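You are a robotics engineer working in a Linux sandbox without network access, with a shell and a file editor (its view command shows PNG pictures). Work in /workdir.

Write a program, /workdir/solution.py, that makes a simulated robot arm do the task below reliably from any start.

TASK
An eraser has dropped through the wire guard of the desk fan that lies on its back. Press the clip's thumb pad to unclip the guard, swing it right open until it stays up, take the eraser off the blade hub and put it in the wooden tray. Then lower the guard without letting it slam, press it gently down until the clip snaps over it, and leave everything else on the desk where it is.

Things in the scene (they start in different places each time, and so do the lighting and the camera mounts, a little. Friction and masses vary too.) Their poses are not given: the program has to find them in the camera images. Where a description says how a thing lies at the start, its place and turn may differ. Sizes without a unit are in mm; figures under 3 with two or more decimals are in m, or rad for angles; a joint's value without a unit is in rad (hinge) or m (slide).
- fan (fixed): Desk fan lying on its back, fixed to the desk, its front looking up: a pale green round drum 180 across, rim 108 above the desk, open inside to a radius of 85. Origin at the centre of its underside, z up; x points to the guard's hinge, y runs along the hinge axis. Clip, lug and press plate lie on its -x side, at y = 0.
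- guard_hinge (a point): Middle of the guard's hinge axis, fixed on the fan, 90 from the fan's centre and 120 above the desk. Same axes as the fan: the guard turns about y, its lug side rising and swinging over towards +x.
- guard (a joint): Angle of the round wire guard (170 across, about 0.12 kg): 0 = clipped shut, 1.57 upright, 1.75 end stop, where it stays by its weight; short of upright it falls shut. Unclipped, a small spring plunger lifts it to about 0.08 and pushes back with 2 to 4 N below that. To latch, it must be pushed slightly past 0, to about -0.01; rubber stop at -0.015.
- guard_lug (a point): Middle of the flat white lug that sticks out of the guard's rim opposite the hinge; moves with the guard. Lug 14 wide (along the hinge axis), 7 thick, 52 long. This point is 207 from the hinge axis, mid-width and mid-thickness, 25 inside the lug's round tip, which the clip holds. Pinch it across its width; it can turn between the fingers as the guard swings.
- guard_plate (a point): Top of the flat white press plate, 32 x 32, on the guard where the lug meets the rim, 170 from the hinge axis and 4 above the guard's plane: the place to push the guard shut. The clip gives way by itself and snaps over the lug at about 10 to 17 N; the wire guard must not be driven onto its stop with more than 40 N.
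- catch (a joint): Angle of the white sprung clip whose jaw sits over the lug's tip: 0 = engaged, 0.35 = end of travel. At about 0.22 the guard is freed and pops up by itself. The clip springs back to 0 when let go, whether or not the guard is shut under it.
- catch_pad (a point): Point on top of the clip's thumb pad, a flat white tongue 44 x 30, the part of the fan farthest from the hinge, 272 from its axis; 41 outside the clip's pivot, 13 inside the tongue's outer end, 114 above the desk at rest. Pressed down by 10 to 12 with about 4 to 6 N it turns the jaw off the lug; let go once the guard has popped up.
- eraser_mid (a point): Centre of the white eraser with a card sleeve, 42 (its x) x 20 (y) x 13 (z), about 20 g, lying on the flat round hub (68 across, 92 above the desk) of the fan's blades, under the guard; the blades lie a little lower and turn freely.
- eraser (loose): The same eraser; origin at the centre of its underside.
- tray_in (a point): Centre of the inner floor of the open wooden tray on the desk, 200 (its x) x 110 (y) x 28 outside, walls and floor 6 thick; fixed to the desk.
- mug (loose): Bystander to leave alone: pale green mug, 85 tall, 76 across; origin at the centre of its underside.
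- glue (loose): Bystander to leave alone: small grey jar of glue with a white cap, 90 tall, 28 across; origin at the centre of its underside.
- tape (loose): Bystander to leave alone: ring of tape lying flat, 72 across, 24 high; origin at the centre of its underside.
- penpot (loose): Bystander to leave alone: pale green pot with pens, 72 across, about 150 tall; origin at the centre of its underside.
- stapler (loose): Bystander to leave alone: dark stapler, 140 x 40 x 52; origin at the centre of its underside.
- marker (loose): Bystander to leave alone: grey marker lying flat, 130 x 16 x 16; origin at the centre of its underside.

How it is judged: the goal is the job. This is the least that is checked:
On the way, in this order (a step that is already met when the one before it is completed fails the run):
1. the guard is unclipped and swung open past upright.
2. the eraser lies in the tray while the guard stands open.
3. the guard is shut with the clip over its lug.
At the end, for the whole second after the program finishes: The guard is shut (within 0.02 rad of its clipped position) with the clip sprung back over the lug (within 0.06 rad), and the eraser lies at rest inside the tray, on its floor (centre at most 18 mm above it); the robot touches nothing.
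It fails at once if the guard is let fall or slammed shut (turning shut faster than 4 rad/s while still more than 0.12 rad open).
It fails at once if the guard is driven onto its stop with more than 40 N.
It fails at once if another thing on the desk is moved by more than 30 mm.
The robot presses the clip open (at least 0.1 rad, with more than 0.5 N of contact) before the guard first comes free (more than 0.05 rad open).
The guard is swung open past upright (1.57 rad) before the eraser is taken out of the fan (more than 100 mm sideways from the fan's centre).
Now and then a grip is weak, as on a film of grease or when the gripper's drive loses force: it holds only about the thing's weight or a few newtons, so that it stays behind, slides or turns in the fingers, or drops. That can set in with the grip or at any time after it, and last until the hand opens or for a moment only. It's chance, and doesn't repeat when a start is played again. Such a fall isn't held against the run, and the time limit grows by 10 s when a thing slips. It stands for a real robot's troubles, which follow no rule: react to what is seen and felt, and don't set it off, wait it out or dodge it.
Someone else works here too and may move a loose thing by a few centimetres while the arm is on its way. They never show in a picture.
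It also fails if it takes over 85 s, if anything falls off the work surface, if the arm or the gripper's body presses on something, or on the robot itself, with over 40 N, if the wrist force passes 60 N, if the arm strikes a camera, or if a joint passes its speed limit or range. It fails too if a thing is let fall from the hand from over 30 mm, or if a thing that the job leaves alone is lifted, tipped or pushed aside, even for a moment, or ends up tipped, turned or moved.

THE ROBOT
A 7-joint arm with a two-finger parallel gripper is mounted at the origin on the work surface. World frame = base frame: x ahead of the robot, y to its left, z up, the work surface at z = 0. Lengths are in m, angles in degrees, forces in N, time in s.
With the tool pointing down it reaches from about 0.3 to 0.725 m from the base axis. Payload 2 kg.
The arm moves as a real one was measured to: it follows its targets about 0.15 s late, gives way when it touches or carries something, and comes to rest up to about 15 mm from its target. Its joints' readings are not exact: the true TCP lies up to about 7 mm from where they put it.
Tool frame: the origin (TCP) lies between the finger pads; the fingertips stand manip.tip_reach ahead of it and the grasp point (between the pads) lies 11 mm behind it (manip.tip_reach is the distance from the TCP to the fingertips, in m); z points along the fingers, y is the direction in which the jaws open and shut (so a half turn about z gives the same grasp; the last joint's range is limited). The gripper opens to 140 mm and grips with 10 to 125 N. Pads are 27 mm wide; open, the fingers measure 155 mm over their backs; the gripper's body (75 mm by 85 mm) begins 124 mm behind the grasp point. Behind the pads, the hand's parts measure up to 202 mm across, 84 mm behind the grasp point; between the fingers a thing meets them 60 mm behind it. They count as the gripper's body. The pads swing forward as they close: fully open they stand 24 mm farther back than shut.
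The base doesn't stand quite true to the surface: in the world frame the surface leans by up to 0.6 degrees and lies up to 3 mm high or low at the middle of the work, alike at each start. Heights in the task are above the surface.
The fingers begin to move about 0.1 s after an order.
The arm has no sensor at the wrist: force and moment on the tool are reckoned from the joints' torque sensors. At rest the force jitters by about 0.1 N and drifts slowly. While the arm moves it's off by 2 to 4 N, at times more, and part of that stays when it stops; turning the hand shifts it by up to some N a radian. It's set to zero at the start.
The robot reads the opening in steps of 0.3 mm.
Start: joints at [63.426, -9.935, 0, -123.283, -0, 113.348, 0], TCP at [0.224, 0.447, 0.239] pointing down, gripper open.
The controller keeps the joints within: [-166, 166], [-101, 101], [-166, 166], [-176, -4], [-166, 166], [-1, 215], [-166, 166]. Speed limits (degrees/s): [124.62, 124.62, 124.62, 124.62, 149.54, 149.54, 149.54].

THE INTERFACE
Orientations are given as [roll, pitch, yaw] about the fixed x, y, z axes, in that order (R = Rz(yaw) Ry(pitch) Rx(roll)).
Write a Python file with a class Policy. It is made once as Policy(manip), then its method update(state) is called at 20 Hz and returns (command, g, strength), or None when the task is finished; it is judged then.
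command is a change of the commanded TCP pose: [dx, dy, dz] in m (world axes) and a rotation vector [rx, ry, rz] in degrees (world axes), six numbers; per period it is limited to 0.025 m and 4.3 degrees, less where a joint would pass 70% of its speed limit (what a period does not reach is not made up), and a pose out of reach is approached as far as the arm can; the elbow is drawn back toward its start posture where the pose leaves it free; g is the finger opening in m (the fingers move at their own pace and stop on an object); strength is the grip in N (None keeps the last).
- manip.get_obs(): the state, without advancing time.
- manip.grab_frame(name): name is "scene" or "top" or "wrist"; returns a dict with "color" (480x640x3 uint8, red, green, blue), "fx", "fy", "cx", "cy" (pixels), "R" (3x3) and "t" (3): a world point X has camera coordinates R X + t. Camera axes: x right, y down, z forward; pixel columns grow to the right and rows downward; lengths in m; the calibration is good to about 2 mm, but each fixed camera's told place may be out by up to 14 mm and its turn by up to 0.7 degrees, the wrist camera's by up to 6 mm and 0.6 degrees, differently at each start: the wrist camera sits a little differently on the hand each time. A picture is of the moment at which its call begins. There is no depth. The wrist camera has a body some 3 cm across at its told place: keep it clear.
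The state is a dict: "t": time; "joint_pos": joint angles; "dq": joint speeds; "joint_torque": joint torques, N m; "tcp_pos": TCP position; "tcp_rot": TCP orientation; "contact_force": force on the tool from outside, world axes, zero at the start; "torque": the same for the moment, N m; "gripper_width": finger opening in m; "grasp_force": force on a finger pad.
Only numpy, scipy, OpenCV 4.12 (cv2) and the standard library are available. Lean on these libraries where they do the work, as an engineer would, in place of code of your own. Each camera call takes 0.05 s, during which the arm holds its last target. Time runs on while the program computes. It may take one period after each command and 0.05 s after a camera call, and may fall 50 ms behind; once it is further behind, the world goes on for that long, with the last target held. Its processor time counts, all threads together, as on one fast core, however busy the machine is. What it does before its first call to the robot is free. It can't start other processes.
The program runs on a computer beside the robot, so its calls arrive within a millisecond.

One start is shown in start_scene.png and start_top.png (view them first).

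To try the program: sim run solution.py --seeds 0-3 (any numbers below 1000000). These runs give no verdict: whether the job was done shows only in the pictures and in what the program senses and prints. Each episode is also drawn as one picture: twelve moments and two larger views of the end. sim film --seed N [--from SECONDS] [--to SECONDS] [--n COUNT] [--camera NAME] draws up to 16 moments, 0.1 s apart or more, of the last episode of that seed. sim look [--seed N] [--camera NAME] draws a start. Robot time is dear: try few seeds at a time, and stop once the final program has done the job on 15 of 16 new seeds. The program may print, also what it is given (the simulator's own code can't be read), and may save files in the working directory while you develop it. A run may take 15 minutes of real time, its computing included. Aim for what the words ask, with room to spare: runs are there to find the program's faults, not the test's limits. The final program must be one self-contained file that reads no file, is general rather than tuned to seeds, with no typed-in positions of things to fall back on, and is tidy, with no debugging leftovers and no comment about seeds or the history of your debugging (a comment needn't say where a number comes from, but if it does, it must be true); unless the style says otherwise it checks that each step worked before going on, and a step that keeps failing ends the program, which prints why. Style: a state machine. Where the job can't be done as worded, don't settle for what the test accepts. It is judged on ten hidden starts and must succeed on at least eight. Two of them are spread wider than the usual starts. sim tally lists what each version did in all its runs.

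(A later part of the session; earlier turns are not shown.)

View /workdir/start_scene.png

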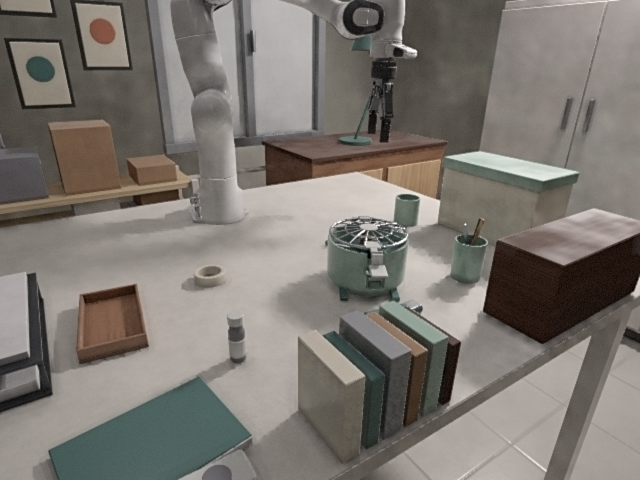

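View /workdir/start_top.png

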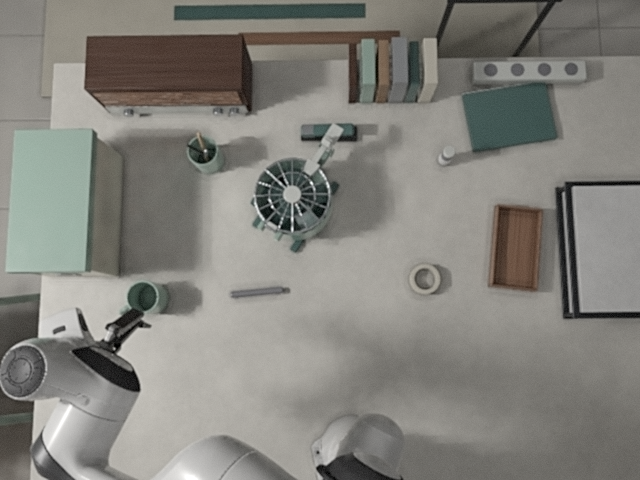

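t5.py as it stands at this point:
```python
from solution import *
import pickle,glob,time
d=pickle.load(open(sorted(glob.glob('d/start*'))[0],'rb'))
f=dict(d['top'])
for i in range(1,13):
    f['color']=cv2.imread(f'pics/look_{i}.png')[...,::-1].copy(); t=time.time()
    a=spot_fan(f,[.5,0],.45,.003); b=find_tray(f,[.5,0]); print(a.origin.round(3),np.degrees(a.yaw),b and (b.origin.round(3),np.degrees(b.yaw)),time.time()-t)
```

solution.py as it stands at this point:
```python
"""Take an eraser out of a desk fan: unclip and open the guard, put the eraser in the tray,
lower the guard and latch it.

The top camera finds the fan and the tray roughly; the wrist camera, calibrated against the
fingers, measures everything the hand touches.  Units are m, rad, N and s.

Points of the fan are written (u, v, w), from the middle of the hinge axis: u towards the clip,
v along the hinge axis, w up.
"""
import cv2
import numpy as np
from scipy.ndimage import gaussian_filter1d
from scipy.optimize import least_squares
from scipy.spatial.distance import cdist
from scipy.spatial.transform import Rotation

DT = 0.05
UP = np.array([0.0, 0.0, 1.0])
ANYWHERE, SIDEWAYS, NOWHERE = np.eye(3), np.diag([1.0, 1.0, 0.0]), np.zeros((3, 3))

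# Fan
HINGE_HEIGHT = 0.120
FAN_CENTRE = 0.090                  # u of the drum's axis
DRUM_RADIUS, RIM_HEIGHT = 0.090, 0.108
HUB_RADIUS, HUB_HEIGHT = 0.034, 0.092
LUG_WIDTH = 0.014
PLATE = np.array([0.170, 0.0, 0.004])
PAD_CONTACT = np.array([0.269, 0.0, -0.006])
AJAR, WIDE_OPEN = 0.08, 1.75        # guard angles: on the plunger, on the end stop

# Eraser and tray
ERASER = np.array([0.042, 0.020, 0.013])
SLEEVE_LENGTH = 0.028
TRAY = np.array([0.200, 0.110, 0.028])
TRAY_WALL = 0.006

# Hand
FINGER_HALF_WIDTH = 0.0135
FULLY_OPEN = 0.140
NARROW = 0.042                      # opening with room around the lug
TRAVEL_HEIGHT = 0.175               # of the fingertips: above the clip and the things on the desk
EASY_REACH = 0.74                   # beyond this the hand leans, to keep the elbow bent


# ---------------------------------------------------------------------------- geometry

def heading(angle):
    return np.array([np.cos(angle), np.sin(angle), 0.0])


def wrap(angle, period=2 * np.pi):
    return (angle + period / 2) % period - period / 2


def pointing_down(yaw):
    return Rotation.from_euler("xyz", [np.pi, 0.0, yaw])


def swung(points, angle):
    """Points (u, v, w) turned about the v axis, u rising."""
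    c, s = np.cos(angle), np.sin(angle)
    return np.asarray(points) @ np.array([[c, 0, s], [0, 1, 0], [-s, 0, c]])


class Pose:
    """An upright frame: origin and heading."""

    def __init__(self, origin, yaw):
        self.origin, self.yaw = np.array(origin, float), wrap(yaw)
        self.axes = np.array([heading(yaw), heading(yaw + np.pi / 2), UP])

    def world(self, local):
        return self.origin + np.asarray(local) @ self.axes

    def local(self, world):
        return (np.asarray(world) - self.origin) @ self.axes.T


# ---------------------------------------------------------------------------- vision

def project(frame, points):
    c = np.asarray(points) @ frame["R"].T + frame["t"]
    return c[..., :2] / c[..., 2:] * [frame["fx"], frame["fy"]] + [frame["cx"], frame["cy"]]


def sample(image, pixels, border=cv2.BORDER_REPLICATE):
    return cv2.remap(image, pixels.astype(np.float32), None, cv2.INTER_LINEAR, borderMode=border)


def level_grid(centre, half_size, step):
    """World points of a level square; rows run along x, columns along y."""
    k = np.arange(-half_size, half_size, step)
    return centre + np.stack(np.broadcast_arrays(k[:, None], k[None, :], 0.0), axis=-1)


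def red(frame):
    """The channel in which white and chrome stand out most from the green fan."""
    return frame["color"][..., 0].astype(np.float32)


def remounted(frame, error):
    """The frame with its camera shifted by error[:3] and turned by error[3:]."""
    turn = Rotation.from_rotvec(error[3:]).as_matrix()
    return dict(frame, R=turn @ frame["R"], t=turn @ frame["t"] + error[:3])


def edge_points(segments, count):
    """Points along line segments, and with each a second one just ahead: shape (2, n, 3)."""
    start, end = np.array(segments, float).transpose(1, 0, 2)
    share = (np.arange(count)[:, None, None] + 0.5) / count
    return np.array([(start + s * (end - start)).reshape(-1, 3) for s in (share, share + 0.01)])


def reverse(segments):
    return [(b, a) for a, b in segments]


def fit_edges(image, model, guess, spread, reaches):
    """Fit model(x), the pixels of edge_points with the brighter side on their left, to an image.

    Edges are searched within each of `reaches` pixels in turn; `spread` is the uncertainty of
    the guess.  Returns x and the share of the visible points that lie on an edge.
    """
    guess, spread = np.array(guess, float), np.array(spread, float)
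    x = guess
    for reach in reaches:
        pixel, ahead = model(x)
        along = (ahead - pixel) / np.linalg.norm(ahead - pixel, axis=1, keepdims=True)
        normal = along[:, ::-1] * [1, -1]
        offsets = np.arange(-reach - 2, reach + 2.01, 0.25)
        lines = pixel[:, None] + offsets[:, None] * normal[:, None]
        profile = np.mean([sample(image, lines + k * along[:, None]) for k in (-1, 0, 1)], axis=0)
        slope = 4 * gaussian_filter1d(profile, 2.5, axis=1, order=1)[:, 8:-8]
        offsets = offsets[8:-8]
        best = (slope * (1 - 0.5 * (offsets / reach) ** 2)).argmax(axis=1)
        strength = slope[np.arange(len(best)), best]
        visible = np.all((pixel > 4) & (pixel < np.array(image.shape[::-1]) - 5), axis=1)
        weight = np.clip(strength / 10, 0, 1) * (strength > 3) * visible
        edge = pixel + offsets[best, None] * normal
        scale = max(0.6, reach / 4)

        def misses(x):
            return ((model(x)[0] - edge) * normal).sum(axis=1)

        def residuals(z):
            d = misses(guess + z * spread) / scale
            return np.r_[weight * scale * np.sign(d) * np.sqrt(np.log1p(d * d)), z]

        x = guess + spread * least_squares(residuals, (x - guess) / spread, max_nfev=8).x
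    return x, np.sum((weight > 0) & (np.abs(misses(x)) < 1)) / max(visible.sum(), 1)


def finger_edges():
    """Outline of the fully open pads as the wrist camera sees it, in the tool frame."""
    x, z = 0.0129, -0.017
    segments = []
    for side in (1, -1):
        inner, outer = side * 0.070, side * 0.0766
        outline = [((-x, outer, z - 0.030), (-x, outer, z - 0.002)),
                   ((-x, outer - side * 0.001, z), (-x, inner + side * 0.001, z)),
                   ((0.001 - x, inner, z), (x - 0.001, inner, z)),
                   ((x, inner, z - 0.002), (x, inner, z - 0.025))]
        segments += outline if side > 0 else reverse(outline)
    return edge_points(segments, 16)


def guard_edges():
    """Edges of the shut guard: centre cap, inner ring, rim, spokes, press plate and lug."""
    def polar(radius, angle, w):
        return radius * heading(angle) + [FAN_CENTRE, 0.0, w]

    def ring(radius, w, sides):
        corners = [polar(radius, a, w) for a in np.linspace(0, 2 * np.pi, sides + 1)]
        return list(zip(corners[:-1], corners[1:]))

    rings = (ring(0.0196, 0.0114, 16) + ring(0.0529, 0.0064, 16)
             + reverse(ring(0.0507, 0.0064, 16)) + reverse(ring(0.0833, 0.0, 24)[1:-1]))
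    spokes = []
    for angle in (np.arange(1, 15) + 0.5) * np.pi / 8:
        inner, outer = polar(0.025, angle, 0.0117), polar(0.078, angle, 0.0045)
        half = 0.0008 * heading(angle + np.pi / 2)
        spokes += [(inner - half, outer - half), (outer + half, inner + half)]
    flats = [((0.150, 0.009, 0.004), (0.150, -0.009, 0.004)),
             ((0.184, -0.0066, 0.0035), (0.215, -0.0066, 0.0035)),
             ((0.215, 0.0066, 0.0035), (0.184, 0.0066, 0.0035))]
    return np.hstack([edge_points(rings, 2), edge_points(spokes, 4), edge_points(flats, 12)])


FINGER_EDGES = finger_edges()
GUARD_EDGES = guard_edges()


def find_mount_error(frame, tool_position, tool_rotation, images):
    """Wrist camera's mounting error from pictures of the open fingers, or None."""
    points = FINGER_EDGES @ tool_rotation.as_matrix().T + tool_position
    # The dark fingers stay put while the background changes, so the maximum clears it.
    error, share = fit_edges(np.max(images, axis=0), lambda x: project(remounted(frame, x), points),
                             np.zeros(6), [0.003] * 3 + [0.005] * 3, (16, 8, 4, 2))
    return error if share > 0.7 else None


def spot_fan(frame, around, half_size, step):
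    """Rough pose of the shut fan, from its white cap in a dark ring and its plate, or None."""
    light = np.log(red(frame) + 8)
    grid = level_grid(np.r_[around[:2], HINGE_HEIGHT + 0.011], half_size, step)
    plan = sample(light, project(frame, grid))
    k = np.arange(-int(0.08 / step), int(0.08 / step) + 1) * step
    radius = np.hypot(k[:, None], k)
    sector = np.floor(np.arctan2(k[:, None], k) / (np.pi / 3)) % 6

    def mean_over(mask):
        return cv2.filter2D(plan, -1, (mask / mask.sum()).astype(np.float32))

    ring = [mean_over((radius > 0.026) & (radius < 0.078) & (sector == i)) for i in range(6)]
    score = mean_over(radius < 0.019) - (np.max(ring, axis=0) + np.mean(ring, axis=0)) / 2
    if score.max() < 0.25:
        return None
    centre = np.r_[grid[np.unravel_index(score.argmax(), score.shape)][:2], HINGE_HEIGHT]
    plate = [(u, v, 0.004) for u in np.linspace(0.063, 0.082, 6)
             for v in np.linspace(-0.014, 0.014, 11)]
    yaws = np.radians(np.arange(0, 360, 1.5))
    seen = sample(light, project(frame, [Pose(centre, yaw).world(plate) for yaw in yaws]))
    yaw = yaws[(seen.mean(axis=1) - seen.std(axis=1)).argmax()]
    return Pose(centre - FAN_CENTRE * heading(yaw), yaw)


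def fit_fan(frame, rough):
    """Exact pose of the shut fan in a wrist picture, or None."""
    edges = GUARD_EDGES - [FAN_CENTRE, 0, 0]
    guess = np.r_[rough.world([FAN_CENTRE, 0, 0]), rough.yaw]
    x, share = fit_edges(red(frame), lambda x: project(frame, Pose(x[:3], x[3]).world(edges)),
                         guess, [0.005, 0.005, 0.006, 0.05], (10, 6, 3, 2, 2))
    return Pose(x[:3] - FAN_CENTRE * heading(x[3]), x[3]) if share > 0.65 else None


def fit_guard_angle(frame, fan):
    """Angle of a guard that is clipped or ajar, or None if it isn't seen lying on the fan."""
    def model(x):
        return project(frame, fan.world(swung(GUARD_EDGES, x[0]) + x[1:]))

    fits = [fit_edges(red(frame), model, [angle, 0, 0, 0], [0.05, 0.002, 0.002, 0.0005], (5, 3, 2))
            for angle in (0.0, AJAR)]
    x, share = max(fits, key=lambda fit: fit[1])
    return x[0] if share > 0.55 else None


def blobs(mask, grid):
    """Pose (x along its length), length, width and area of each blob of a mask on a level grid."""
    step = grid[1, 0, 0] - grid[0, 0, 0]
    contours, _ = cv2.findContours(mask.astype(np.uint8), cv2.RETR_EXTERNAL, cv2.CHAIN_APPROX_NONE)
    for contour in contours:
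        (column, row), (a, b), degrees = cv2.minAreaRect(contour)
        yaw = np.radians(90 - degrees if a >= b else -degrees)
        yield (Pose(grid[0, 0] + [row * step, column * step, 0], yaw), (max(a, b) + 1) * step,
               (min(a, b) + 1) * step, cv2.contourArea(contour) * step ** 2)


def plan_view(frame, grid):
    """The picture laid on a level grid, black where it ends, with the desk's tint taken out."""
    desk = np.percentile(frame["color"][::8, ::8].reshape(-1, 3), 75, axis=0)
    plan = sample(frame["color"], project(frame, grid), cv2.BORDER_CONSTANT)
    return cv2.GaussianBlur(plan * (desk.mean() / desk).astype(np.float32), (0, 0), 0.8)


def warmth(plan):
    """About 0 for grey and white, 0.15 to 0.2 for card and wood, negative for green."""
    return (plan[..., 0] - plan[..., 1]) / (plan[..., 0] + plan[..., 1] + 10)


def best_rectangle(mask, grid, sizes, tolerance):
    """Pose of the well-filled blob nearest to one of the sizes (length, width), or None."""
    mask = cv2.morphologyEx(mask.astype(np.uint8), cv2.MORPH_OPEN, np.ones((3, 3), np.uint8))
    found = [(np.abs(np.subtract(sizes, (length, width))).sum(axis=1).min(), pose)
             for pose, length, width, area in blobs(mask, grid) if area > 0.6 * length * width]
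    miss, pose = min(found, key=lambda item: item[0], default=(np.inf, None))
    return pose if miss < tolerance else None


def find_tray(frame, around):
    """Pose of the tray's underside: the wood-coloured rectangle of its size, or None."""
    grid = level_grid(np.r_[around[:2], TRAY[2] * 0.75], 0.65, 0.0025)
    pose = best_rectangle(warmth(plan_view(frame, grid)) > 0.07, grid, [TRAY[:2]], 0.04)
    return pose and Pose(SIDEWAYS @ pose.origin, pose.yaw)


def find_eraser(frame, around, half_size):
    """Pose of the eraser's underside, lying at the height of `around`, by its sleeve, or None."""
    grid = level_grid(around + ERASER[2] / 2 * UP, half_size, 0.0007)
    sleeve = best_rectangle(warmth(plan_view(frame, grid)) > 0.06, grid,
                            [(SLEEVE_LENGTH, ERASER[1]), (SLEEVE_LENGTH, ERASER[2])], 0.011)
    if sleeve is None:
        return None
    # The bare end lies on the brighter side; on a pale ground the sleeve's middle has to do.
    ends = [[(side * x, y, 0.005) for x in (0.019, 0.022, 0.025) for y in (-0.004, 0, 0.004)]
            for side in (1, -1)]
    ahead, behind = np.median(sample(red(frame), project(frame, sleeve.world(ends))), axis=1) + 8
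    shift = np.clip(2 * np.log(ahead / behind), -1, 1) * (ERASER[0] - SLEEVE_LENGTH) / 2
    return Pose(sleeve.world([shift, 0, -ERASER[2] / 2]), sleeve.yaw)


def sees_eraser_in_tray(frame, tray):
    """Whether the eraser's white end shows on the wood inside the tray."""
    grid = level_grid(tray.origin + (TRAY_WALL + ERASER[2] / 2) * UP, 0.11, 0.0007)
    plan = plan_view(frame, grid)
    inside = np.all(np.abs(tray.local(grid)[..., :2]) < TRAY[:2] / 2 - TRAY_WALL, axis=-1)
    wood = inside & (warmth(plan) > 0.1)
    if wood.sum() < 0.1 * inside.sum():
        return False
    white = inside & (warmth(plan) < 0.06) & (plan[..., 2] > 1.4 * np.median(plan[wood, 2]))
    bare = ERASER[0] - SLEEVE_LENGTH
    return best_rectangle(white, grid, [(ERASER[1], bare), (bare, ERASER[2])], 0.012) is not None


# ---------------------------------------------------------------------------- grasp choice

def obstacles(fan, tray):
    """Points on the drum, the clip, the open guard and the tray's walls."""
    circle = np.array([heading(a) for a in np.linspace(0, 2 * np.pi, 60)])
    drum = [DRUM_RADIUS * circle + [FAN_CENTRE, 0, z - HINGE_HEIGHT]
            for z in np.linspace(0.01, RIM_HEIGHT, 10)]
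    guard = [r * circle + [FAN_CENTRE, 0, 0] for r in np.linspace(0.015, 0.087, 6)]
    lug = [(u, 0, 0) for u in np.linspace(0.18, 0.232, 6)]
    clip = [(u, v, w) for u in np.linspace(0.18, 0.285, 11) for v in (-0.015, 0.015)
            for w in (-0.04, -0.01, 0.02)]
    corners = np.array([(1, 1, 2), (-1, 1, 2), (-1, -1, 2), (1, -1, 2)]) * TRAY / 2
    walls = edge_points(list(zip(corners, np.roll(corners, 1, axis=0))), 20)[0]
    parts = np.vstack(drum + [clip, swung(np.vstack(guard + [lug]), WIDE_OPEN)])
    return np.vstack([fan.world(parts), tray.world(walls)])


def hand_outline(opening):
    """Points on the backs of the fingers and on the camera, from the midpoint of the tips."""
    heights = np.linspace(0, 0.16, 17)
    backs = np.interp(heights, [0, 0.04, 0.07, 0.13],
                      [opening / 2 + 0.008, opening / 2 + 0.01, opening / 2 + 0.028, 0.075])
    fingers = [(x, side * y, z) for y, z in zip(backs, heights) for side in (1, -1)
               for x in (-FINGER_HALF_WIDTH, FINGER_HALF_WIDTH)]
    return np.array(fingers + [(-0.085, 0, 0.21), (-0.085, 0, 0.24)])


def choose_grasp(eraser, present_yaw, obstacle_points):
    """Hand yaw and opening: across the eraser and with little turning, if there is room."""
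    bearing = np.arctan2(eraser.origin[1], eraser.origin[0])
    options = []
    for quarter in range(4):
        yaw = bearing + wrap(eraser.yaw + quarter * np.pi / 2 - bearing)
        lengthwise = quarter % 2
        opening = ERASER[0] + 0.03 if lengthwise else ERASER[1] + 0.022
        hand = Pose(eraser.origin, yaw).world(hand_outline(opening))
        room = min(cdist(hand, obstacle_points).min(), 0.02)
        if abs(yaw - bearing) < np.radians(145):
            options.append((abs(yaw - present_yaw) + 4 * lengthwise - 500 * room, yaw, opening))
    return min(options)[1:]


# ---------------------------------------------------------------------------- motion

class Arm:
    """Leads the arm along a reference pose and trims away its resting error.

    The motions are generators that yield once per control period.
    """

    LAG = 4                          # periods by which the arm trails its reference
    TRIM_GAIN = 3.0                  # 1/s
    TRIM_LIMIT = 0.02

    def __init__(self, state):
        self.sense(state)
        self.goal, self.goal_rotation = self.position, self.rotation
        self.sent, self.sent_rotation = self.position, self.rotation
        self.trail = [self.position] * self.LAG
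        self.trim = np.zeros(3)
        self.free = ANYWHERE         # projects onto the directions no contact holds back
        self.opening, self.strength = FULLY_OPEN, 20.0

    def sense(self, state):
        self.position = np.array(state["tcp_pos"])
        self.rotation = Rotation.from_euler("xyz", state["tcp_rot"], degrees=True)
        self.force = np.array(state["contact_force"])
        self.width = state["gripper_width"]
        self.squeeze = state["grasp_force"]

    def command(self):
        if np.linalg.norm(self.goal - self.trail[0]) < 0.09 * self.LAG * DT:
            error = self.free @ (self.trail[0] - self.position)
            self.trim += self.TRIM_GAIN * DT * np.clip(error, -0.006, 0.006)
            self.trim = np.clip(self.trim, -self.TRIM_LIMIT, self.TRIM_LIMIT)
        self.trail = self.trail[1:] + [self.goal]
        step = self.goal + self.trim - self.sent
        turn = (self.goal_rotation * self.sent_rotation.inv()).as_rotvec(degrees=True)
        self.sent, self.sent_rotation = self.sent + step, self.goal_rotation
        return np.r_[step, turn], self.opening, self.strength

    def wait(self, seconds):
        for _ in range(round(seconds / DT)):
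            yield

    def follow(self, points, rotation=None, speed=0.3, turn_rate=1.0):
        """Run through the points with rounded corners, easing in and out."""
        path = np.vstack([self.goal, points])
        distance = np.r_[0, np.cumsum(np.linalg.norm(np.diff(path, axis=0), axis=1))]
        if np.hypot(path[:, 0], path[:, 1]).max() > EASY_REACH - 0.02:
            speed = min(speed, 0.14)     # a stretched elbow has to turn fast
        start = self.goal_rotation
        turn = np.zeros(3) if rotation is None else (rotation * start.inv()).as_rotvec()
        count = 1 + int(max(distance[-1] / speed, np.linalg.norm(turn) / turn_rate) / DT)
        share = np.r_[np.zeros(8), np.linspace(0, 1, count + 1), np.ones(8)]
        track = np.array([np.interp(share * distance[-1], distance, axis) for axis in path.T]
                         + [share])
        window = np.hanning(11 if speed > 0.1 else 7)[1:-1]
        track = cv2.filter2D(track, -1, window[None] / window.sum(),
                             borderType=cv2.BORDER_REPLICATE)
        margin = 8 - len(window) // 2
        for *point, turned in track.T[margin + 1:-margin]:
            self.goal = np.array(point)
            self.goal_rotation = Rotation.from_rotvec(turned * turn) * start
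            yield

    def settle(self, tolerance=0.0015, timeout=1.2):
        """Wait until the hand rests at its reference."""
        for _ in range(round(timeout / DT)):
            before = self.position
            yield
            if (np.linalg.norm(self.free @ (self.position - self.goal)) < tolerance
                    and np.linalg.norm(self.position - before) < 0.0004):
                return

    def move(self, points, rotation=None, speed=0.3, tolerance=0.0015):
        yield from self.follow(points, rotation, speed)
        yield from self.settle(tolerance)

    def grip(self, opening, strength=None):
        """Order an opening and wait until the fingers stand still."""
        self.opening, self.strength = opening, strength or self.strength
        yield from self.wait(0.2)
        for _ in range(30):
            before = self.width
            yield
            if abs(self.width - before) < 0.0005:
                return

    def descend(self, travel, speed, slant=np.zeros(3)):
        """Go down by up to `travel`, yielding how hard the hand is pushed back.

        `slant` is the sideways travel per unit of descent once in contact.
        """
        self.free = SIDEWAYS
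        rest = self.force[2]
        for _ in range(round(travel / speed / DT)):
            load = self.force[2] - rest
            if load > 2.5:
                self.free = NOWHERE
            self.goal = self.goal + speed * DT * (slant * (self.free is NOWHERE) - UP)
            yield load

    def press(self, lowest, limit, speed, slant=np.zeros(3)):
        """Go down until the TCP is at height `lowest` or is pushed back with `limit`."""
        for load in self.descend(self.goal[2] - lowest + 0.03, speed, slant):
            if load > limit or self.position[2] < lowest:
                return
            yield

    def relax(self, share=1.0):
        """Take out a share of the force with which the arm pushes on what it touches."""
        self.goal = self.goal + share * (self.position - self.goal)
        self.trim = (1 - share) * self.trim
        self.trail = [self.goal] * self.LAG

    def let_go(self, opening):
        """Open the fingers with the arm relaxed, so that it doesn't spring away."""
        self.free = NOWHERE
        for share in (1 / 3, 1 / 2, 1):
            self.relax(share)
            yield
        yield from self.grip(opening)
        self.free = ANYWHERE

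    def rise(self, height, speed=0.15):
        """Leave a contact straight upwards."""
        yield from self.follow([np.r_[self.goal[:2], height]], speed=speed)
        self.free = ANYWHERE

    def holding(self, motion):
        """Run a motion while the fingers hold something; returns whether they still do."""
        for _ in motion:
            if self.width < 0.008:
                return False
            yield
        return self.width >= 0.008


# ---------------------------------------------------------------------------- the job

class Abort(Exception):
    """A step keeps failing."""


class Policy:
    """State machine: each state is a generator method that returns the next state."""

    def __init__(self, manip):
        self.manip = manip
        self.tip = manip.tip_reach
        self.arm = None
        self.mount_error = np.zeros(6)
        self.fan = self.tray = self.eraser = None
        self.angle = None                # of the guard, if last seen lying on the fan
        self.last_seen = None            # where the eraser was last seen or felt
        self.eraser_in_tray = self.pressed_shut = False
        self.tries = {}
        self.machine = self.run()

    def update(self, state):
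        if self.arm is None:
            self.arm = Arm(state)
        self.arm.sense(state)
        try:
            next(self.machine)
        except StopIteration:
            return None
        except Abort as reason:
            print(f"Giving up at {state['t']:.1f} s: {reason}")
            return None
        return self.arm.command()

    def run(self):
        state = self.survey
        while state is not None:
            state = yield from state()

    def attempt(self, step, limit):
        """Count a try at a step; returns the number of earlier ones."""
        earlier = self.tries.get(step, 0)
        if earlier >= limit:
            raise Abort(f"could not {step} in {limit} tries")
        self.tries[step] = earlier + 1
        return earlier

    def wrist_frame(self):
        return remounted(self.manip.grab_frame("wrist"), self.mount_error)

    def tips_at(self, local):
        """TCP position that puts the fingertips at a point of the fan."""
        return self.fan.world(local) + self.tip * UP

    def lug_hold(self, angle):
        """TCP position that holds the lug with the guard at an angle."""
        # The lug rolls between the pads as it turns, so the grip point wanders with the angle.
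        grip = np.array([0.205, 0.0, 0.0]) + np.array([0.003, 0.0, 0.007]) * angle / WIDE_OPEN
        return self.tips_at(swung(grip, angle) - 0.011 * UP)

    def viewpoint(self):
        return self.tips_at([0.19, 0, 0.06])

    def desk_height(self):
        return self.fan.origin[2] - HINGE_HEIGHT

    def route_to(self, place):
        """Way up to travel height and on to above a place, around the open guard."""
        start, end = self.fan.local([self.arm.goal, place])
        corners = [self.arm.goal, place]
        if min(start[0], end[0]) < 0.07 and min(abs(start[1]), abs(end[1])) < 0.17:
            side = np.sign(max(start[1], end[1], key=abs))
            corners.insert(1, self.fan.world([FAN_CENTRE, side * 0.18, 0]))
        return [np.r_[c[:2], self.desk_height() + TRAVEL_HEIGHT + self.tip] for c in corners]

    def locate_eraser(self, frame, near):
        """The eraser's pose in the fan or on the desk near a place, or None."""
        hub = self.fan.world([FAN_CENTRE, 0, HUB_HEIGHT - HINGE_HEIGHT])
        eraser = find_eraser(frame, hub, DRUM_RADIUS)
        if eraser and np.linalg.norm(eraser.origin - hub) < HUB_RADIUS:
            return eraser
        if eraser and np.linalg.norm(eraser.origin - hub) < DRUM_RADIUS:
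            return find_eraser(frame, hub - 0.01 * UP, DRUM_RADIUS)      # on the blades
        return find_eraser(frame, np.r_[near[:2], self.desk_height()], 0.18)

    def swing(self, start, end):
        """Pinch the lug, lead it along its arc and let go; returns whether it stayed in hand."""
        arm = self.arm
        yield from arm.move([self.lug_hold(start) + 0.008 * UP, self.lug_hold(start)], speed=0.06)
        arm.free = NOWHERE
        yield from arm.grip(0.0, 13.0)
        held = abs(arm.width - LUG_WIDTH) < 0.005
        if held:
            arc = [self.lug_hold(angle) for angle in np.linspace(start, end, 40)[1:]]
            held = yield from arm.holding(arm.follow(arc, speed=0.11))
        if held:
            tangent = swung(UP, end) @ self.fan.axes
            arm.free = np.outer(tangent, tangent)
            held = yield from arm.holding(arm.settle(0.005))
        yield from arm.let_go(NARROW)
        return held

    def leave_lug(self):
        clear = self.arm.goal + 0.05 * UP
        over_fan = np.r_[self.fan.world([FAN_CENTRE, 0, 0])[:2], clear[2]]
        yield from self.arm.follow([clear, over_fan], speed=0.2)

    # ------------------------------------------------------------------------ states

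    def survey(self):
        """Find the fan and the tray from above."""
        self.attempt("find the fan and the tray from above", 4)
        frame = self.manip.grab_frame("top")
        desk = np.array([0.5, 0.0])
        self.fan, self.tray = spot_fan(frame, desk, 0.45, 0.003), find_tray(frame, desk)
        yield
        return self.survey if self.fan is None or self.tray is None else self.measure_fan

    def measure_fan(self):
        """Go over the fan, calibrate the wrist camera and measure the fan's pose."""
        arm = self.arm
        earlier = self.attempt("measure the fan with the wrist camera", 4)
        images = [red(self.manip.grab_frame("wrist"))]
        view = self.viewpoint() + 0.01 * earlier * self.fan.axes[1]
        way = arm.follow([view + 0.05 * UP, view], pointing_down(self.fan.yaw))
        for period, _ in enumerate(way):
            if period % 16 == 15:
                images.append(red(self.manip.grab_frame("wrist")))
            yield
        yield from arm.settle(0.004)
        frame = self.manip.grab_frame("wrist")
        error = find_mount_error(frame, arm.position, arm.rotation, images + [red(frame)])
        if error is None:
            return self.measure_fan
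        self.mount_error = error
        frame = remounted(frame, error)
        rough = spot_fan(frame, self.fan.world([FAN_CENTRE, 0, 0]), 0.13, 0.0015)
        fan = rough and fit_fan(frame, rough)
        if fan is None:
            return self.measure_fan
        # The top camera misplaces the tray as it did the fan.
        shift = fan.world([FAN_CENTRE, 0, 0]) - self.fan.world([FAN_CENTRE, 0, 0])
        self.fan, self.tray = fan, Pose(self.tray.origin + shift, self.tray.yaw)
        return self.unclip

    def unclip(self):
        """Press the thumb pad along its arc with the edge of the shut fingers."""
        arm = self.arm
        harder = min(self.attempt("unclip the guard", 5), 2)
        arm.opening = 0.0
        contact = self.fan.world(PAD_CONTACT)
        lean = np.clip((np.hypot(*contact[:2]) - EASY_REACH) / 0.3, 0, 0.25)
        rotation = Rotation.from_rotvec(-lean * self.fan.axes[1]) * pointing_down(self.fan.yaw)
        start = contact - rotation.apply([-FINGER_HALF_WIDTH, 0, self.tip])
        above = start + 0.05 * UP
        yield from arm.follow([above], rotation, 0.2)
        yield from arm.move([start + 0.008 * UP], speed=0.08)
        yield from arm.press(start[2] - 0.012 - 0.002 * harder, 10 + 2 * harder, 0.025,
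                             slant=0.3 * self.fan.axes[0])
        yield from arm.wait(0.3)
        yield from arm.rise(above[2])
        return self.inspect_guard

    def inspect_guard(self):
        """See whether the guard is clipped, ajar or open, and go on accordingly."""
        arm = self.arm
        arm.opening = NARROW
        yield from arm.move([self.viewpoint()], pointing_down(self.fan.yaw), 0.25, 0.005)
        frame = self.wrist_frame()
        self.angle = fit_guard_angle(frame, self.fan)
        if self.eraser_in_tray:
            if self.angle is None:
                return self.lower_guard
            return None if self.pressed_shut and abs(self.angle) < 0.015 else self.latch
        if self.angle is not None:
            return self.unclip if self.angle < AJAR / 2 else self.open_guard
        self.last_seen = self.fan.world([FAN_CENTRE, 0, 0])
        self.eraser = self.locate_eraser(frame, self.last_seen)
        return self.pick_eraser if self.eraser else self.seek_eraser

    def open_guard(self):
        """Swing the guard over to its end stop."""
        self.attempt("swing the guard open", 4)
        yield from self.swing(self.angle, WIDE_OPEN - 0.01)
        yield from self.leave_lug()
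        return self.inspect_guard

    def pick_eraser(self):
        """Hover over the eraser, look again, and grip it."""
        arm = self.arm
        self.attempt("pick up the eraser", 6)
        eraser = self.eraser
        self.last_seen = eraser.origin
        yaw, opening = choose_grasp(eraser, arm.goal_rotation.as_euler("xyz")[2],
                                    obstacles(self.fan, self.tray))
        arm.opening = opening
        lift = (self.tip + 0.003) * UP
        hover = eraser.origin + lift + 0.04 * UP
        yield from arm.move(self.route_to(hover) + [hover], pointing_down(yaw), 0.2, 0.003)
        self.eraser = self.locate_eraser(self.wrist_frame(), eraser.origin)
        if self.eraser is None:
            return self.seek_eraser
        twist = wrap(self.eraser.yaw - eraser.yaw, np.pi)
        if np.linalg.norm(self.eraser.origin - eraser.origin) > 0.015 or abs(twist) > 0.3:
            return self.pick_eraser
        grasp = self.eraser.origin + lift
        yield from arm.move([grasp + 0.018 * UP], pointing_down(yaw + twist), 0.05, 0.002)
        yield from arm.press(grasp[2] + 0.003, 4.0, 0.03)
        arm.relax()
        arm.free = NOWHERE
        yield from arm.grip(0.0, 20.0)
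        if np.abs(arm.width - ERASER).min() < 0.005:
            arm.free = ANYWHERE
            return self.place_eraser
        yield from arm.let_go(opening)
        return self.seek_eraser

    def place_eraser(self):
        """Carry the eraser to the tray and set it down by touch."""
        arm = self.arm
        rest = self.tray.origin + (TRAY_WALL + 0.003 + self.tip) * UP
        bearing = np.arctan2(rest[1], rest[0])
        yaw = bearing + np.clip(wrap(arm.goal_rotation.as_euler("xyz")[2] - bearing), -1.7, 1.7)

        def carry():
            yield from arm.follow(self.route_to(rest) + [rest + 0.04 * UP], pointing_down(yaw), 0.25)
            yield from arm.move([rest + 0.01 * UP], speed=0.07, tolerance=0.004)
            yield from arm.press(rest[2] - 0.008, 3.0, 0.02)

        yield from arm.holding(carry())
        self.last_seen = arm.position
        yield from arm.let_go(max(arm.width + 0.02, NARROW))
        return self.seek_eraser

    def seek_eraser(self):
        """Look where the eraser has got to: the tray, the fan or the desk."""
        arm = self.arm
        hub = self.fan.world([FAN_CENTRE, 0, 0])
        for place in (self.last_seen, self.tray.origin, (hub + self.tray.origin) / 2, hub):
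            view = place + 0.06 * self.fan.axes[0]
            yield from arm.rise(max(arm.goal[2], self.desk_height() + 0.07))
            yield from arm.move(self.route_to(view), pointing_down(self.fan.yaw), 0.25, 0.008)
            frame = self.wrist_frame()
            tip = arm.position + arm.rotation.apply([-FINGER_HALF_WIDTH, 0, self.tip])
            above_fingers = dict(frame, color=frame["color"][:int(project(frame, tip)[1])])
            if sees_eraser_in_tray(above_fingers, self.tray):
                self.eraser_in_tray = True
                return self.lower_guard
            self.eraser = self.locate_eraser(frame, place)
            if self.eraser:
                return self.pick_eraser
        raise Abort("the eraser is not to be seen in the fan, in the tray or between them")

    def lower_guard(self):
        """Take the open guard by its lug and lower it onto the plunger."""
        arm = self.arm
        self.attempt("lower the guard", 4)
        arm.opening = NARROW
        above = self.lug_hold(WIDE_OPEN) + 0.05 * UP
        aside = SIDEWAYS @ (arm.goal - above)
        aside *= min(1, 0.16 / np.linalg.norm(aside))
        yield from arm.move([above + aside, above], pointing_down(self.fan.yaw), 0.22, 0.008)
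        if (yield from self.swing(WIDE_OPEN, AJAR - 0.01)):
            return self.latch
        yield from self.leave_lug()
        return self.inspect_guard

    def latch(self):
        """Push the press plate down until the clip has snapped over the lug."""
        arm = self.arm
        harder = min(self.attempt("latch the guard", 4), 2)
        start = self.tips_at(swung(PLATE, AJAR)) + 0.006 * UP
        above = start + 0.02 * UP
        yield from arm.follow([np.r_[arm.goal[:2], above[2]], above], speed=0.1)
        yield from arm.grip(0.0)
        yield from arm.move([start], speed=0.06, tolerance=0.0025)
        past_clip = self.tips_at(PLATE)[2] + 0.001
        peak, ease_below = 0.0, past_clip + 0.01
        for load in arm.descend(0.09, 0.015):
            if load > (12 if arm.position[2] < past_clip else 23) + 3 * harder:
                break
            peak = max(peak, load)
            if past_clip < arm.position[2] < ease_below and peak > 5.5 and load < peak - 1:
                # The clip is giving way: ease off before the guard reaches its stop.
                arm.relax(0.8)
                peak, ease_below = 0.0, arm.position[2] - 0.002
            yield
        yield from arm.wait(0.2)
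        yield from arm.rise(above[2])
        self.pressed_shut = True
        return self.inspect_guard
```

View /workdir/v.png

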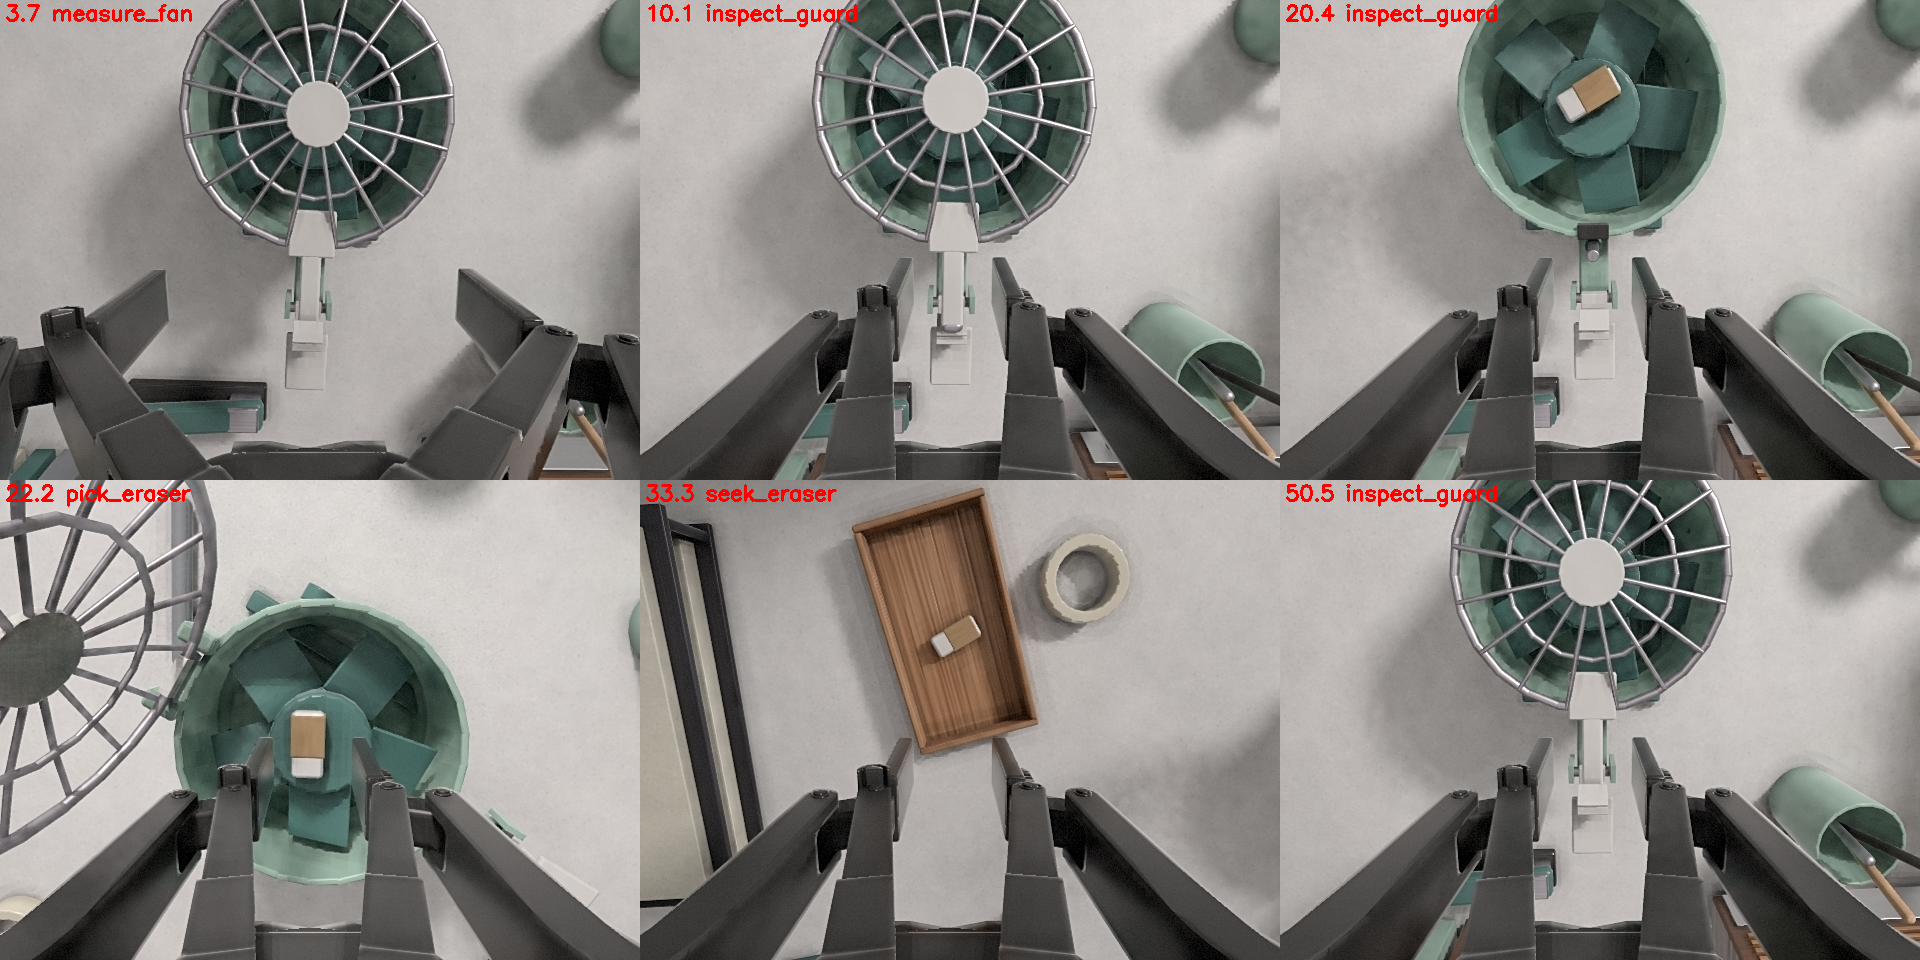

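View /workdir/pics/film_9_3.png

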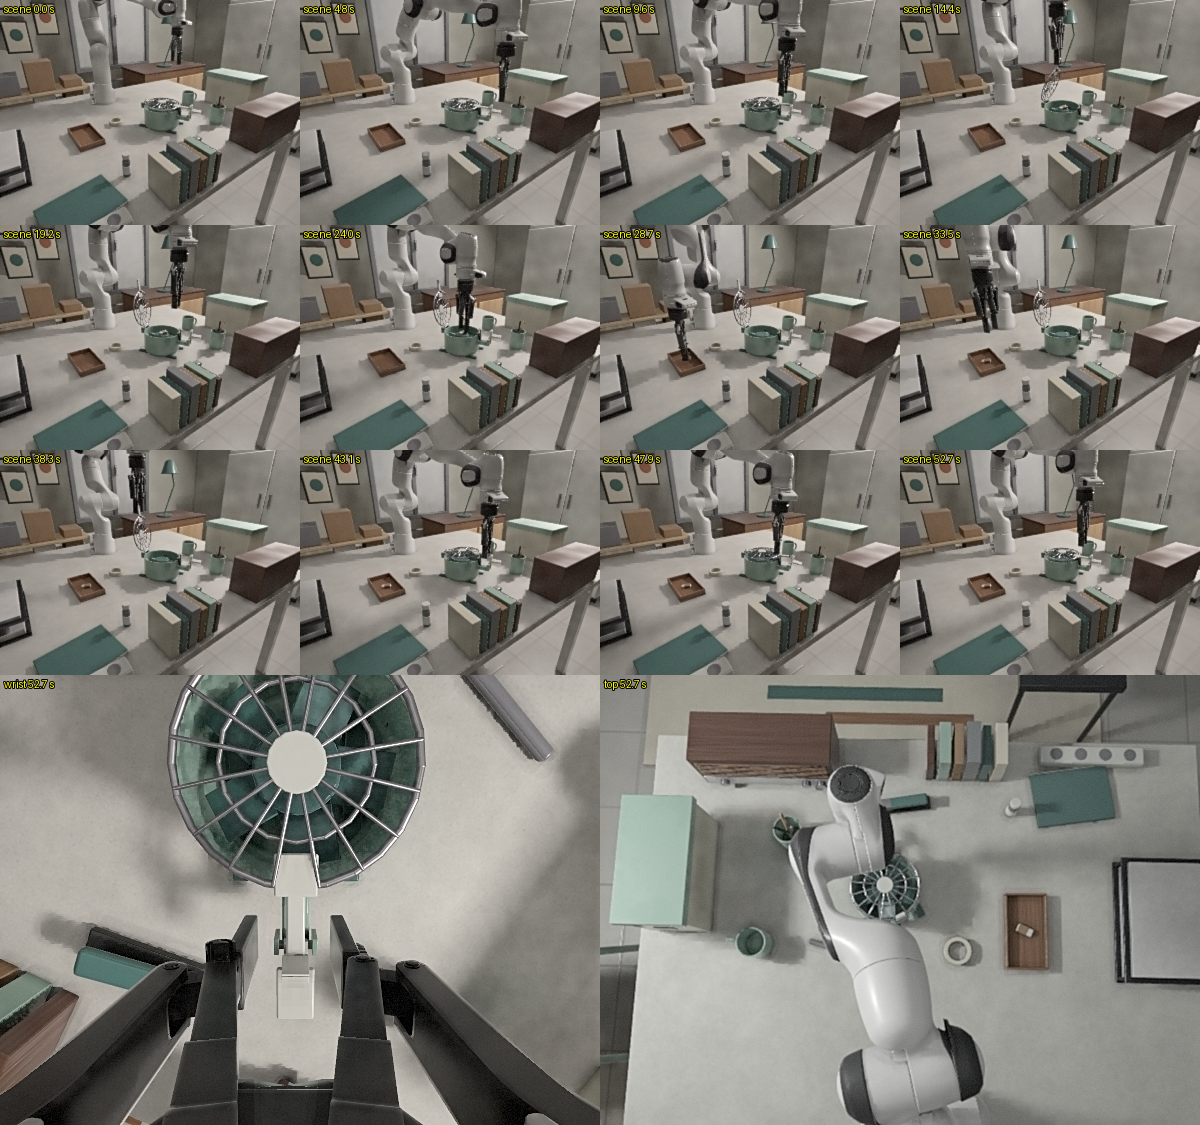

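```bash
cd /workdir; python3 - <<'E'
s=open('solution.py').read()
s=s.replace('''    """About 0 for grey and white, 0.15 to 0.2 for card and wood, negative for green."""
    return (plan[..., 0] - plan[..., 1]) / (plan[..., 0] + plan[..., 1] + 10)''','''    """About 0 for grey and white, 0.2 or more for card and wood, negative for green."""
    cool = (plan[..., 1] + plan[..., 2]) / 2
    return (plan[..., 0] - cool) / (plan[..., 0] + cool + 10)''')
s=s.replace("warmth(plan_view(frame, grid)) > 0.07","warmth(plan_view(frame, grid)) > WARM").replace("warmth(plan_view(frame, grid)) > 0.06","warmth(plan_view(frame, grid)) > WARM").replace("warmth(plan) > 0.1)","warmth(plan) > WARM)").replace("warmth(plan) < 0.06","warmth(plan) < WARM")
s=s.replace("TRAY_WALL = 0.006\n","TRAY_WALL = 0.006\nWARM = 0.09                         # warmth() above which a pixel is card or wood\n")
open('solution.py','w').write(s)
E
python3 t5.py | cut -c50-110; cat > t6.py <<'E'
from solution import *
import pickle,glob
np.set_printoptions(suppress=True,precision=4)
for n in sorted(glob.glob('d/run_*')):
    d=pickle.load(open(n,'rb')); fan=Pose(*d['fan']); tray=Pose(*d['tray']); row=[]
    for f in d['fr']:
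        if f['name']!='wrist' or f['state']=='measure_fan': continue
        g=remounted(f,f['mount'])
        e=find_eraser(g,fan.world([.09,0,-.028]),.09); e2=find_eraser(g,np.r_[f['st']['tcp_pos'][:2],0],.18)
        w=''
        if e:
            gr=level_grid(e.origin+.01*UP,.008,.001); w='%.2f'%np.median(warmth(plan_view(g,gr)))+str((fan.local(e.origin)[:2]*1e3).round())
        row.append('%s:%s%s%s'%(f['state'][:4],w,' DESK' if e2 else '',' TRAY' if sees_eraser_in_tray(g,tray) else ''))
    print(n,*row)
E
python3 t6.py
cat > inj_tail.py <<'E'

_P2=Policy
class Policy(_P2):
    def __init__(s,m):
        super().__init__(m); s._todo=open('inject').read().split(); s._until=-1
    def update(s,st):
        r=super().update(st)
        if r is None or s.fan is None: return r
        p=s.fan.local(st['tcp_pos']); w=st['gripper_width']; ang=np.arctan2(p[2],p[0]); rad=np.hypot(p[0]-.09,p[1])
        for k in s._todo:
            a,b=k.split(':'); b=float(b)
            if (a=='open' and s._name=='open_guard' and w<.016 and ang>b) or (a=='lower' and s._name=='lower_guard' and w<.016 and ang<b) or (a=='drop' and s._name=='place_eraser' and rad>b and p[2]>-0.01):
                s._todo.remove(k); s._until=st['t']+0.22; print('inject',k,st['t']); break
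        if st['t']<s._until: return r[0],0.03,r[2]
        return r
E
cat > goi.sh <<'E'
echo $2 > inject; cat solution.py dev_tail.py inj_tail.py > dev.py; sim run dev.py --seeds $1
E
bash goi.sh 4 "open:0.7 drop:0.12"; bash goi.sh 5 "drop:0.015 lower:0.6"
```

```text
0.551, -0.343,  0.   ]), np.float64(-18.034284591674812)) 0.0
0.517, -0.283,  0.   ]), np.float64(0.0)) 0.06185650825500488
.495, -0.298,  0.   ]), np.float64(-14.03624439239503)) 0.062
 0.   ]), np.float64(-1.6365771293640252)) 0.0615108013153076
0.51 , -0.241,  0.   ]), np.float64(-2.6630005836486714)) 0.0
0.547, -0.3  ,  0.   ]), np.float64(-9.46232223510741)) 0.060
0.365, -0.276,  0.   ]), np.float64(10.539184570312496)) 0.06
.466, -0.377,  0.   ]), np.float64(-10.175510406494134)) 0.06
.382, -0.304,  0.   ]), np.float64(-11.309932708740245)) 0.06
 0.   ]), np.float64(-14.93141841888429)) 0.06299567222595215
0.453, -0.237,  0.   ]), np.float64(-8.130102157592768)) 0.06
.407, -0.233,  0.   ]), np.float64(0.0)) 0.06297898292541504
d/run_0173.pkl insp: insp:0.15[84. -3.] pick:0.14[83. -6.] seek: TRAY insp:
d/run_0211.pkl insp: insp:0.14[90.  6.] pick:0.14[90.  3.] seek: TRAY insp:
d/run_0265.pkl insp: insp:0.15[88. -5.] pick:0.15[89. -5.] seek: TRAY insp:
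d/run_0378.pkl insp: insp:0.15[86. -6.]
d/run_0387.pkl insp: insp:0.13[96. -0.] pick:0.13[96.  1.] seek: TRAY insp:
d/run_0686.pkl insp: insp:0.15[93. -0.] find:0.15[93. -0.] pick:0.16[93. -2.] carr: TRAY insp:
seed 4: ran (67.6 s)
  peaks (forces smoothed over 0.04 s; joint_speed as a share of its limit): {'wrist_N': 14.11, 'joint_speed': 0.47}
  printed:
    inject open:0.7 13.6
    inject drop:0.12 32.75
    0.0 survey > 0.1 measure_fan > 3.6 unclip > 8.8 inspect_guard > 10.2 open_guard > 15.3 inspect_guard > 17.0 open_guard > 25.8 inspect_guard > 27.6 pick_eraser > 31.6 place_eraser > 33.7 seek_eraser > 35.8 pick_eraser > 41.2 place_eraser > 45.4 seek_eraser > 48.4 lower_guard > 57.5 latch > 65.0 inspect_guard
    end 66.2 d/run_0503.pkl fan [0.5069 0.0743 0.1214] -0.7608397868803345 tray [ 0.543  -0.2517  0.0014] -0.024994794644126905 angle -0.0018575616676000705
    shares [0.87, 0.95, 0.97, 0.97, 0.95, 0.96, 0.16, 0.16, 0.98, 0.98]
    open end [-40.6  -2.9 199.5] lower start [-42.4  -2.8 192.7] end [210.8   0.    2.2] latch maxF 15.2 g 7.0 low 1.5 q4 -70 q7 102
seed 4 drawn, picture: /workdir/pics/film_10_4.png
1 run
seed 5: ran (59.55 s)
  peaks (forces smoothed over 0.04 s; joint_speed as a share of its limit): {'wrist_N': 13.72, 'joint_speed': 0.36}
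  printed:
    inject drop:0.015 24.4
    inject lower:0.6 46.75
    0.0 survey > 0.1 measure_fan > 3.5 unclip > 8.6 inspect_guard > 10.1 open_guard > 18.4 inspect_guard > 20.5 pick_eraser > 23.9 place_eraser > 25.4 seek_eraser > 26.9 pick_eraser > 31.8 place_eraser > 36.4 seek_eraser > 38.9 lower_guard > 48.9 inspect_guard > 51.0 latch > 56.9 inspect_guard
    end 58.2 d/run_0437.pkl fan [ 0.4386 -0.0089  0.1223] -0.05959755243606191 tray [ 0.5532 -0.3264  0.0023] -0.1651486945320504 angle -0.0005424598220322924
    shares [1.0, 0.92, 0.91, 0.92, 0.18, 0.22, 0.94, 0.93, 0.94, 0.94]
    open end [-42.   -4.  199.9] lower start [-43.1  -4.4 192. ] end [191.7   3.9  44.4] latch maxF 14.6 g 6.8 low 0.6 q4 -70 q7 48
seed 5 drawn, picture: /workdir/pics/film_11_5.png
1 run
```

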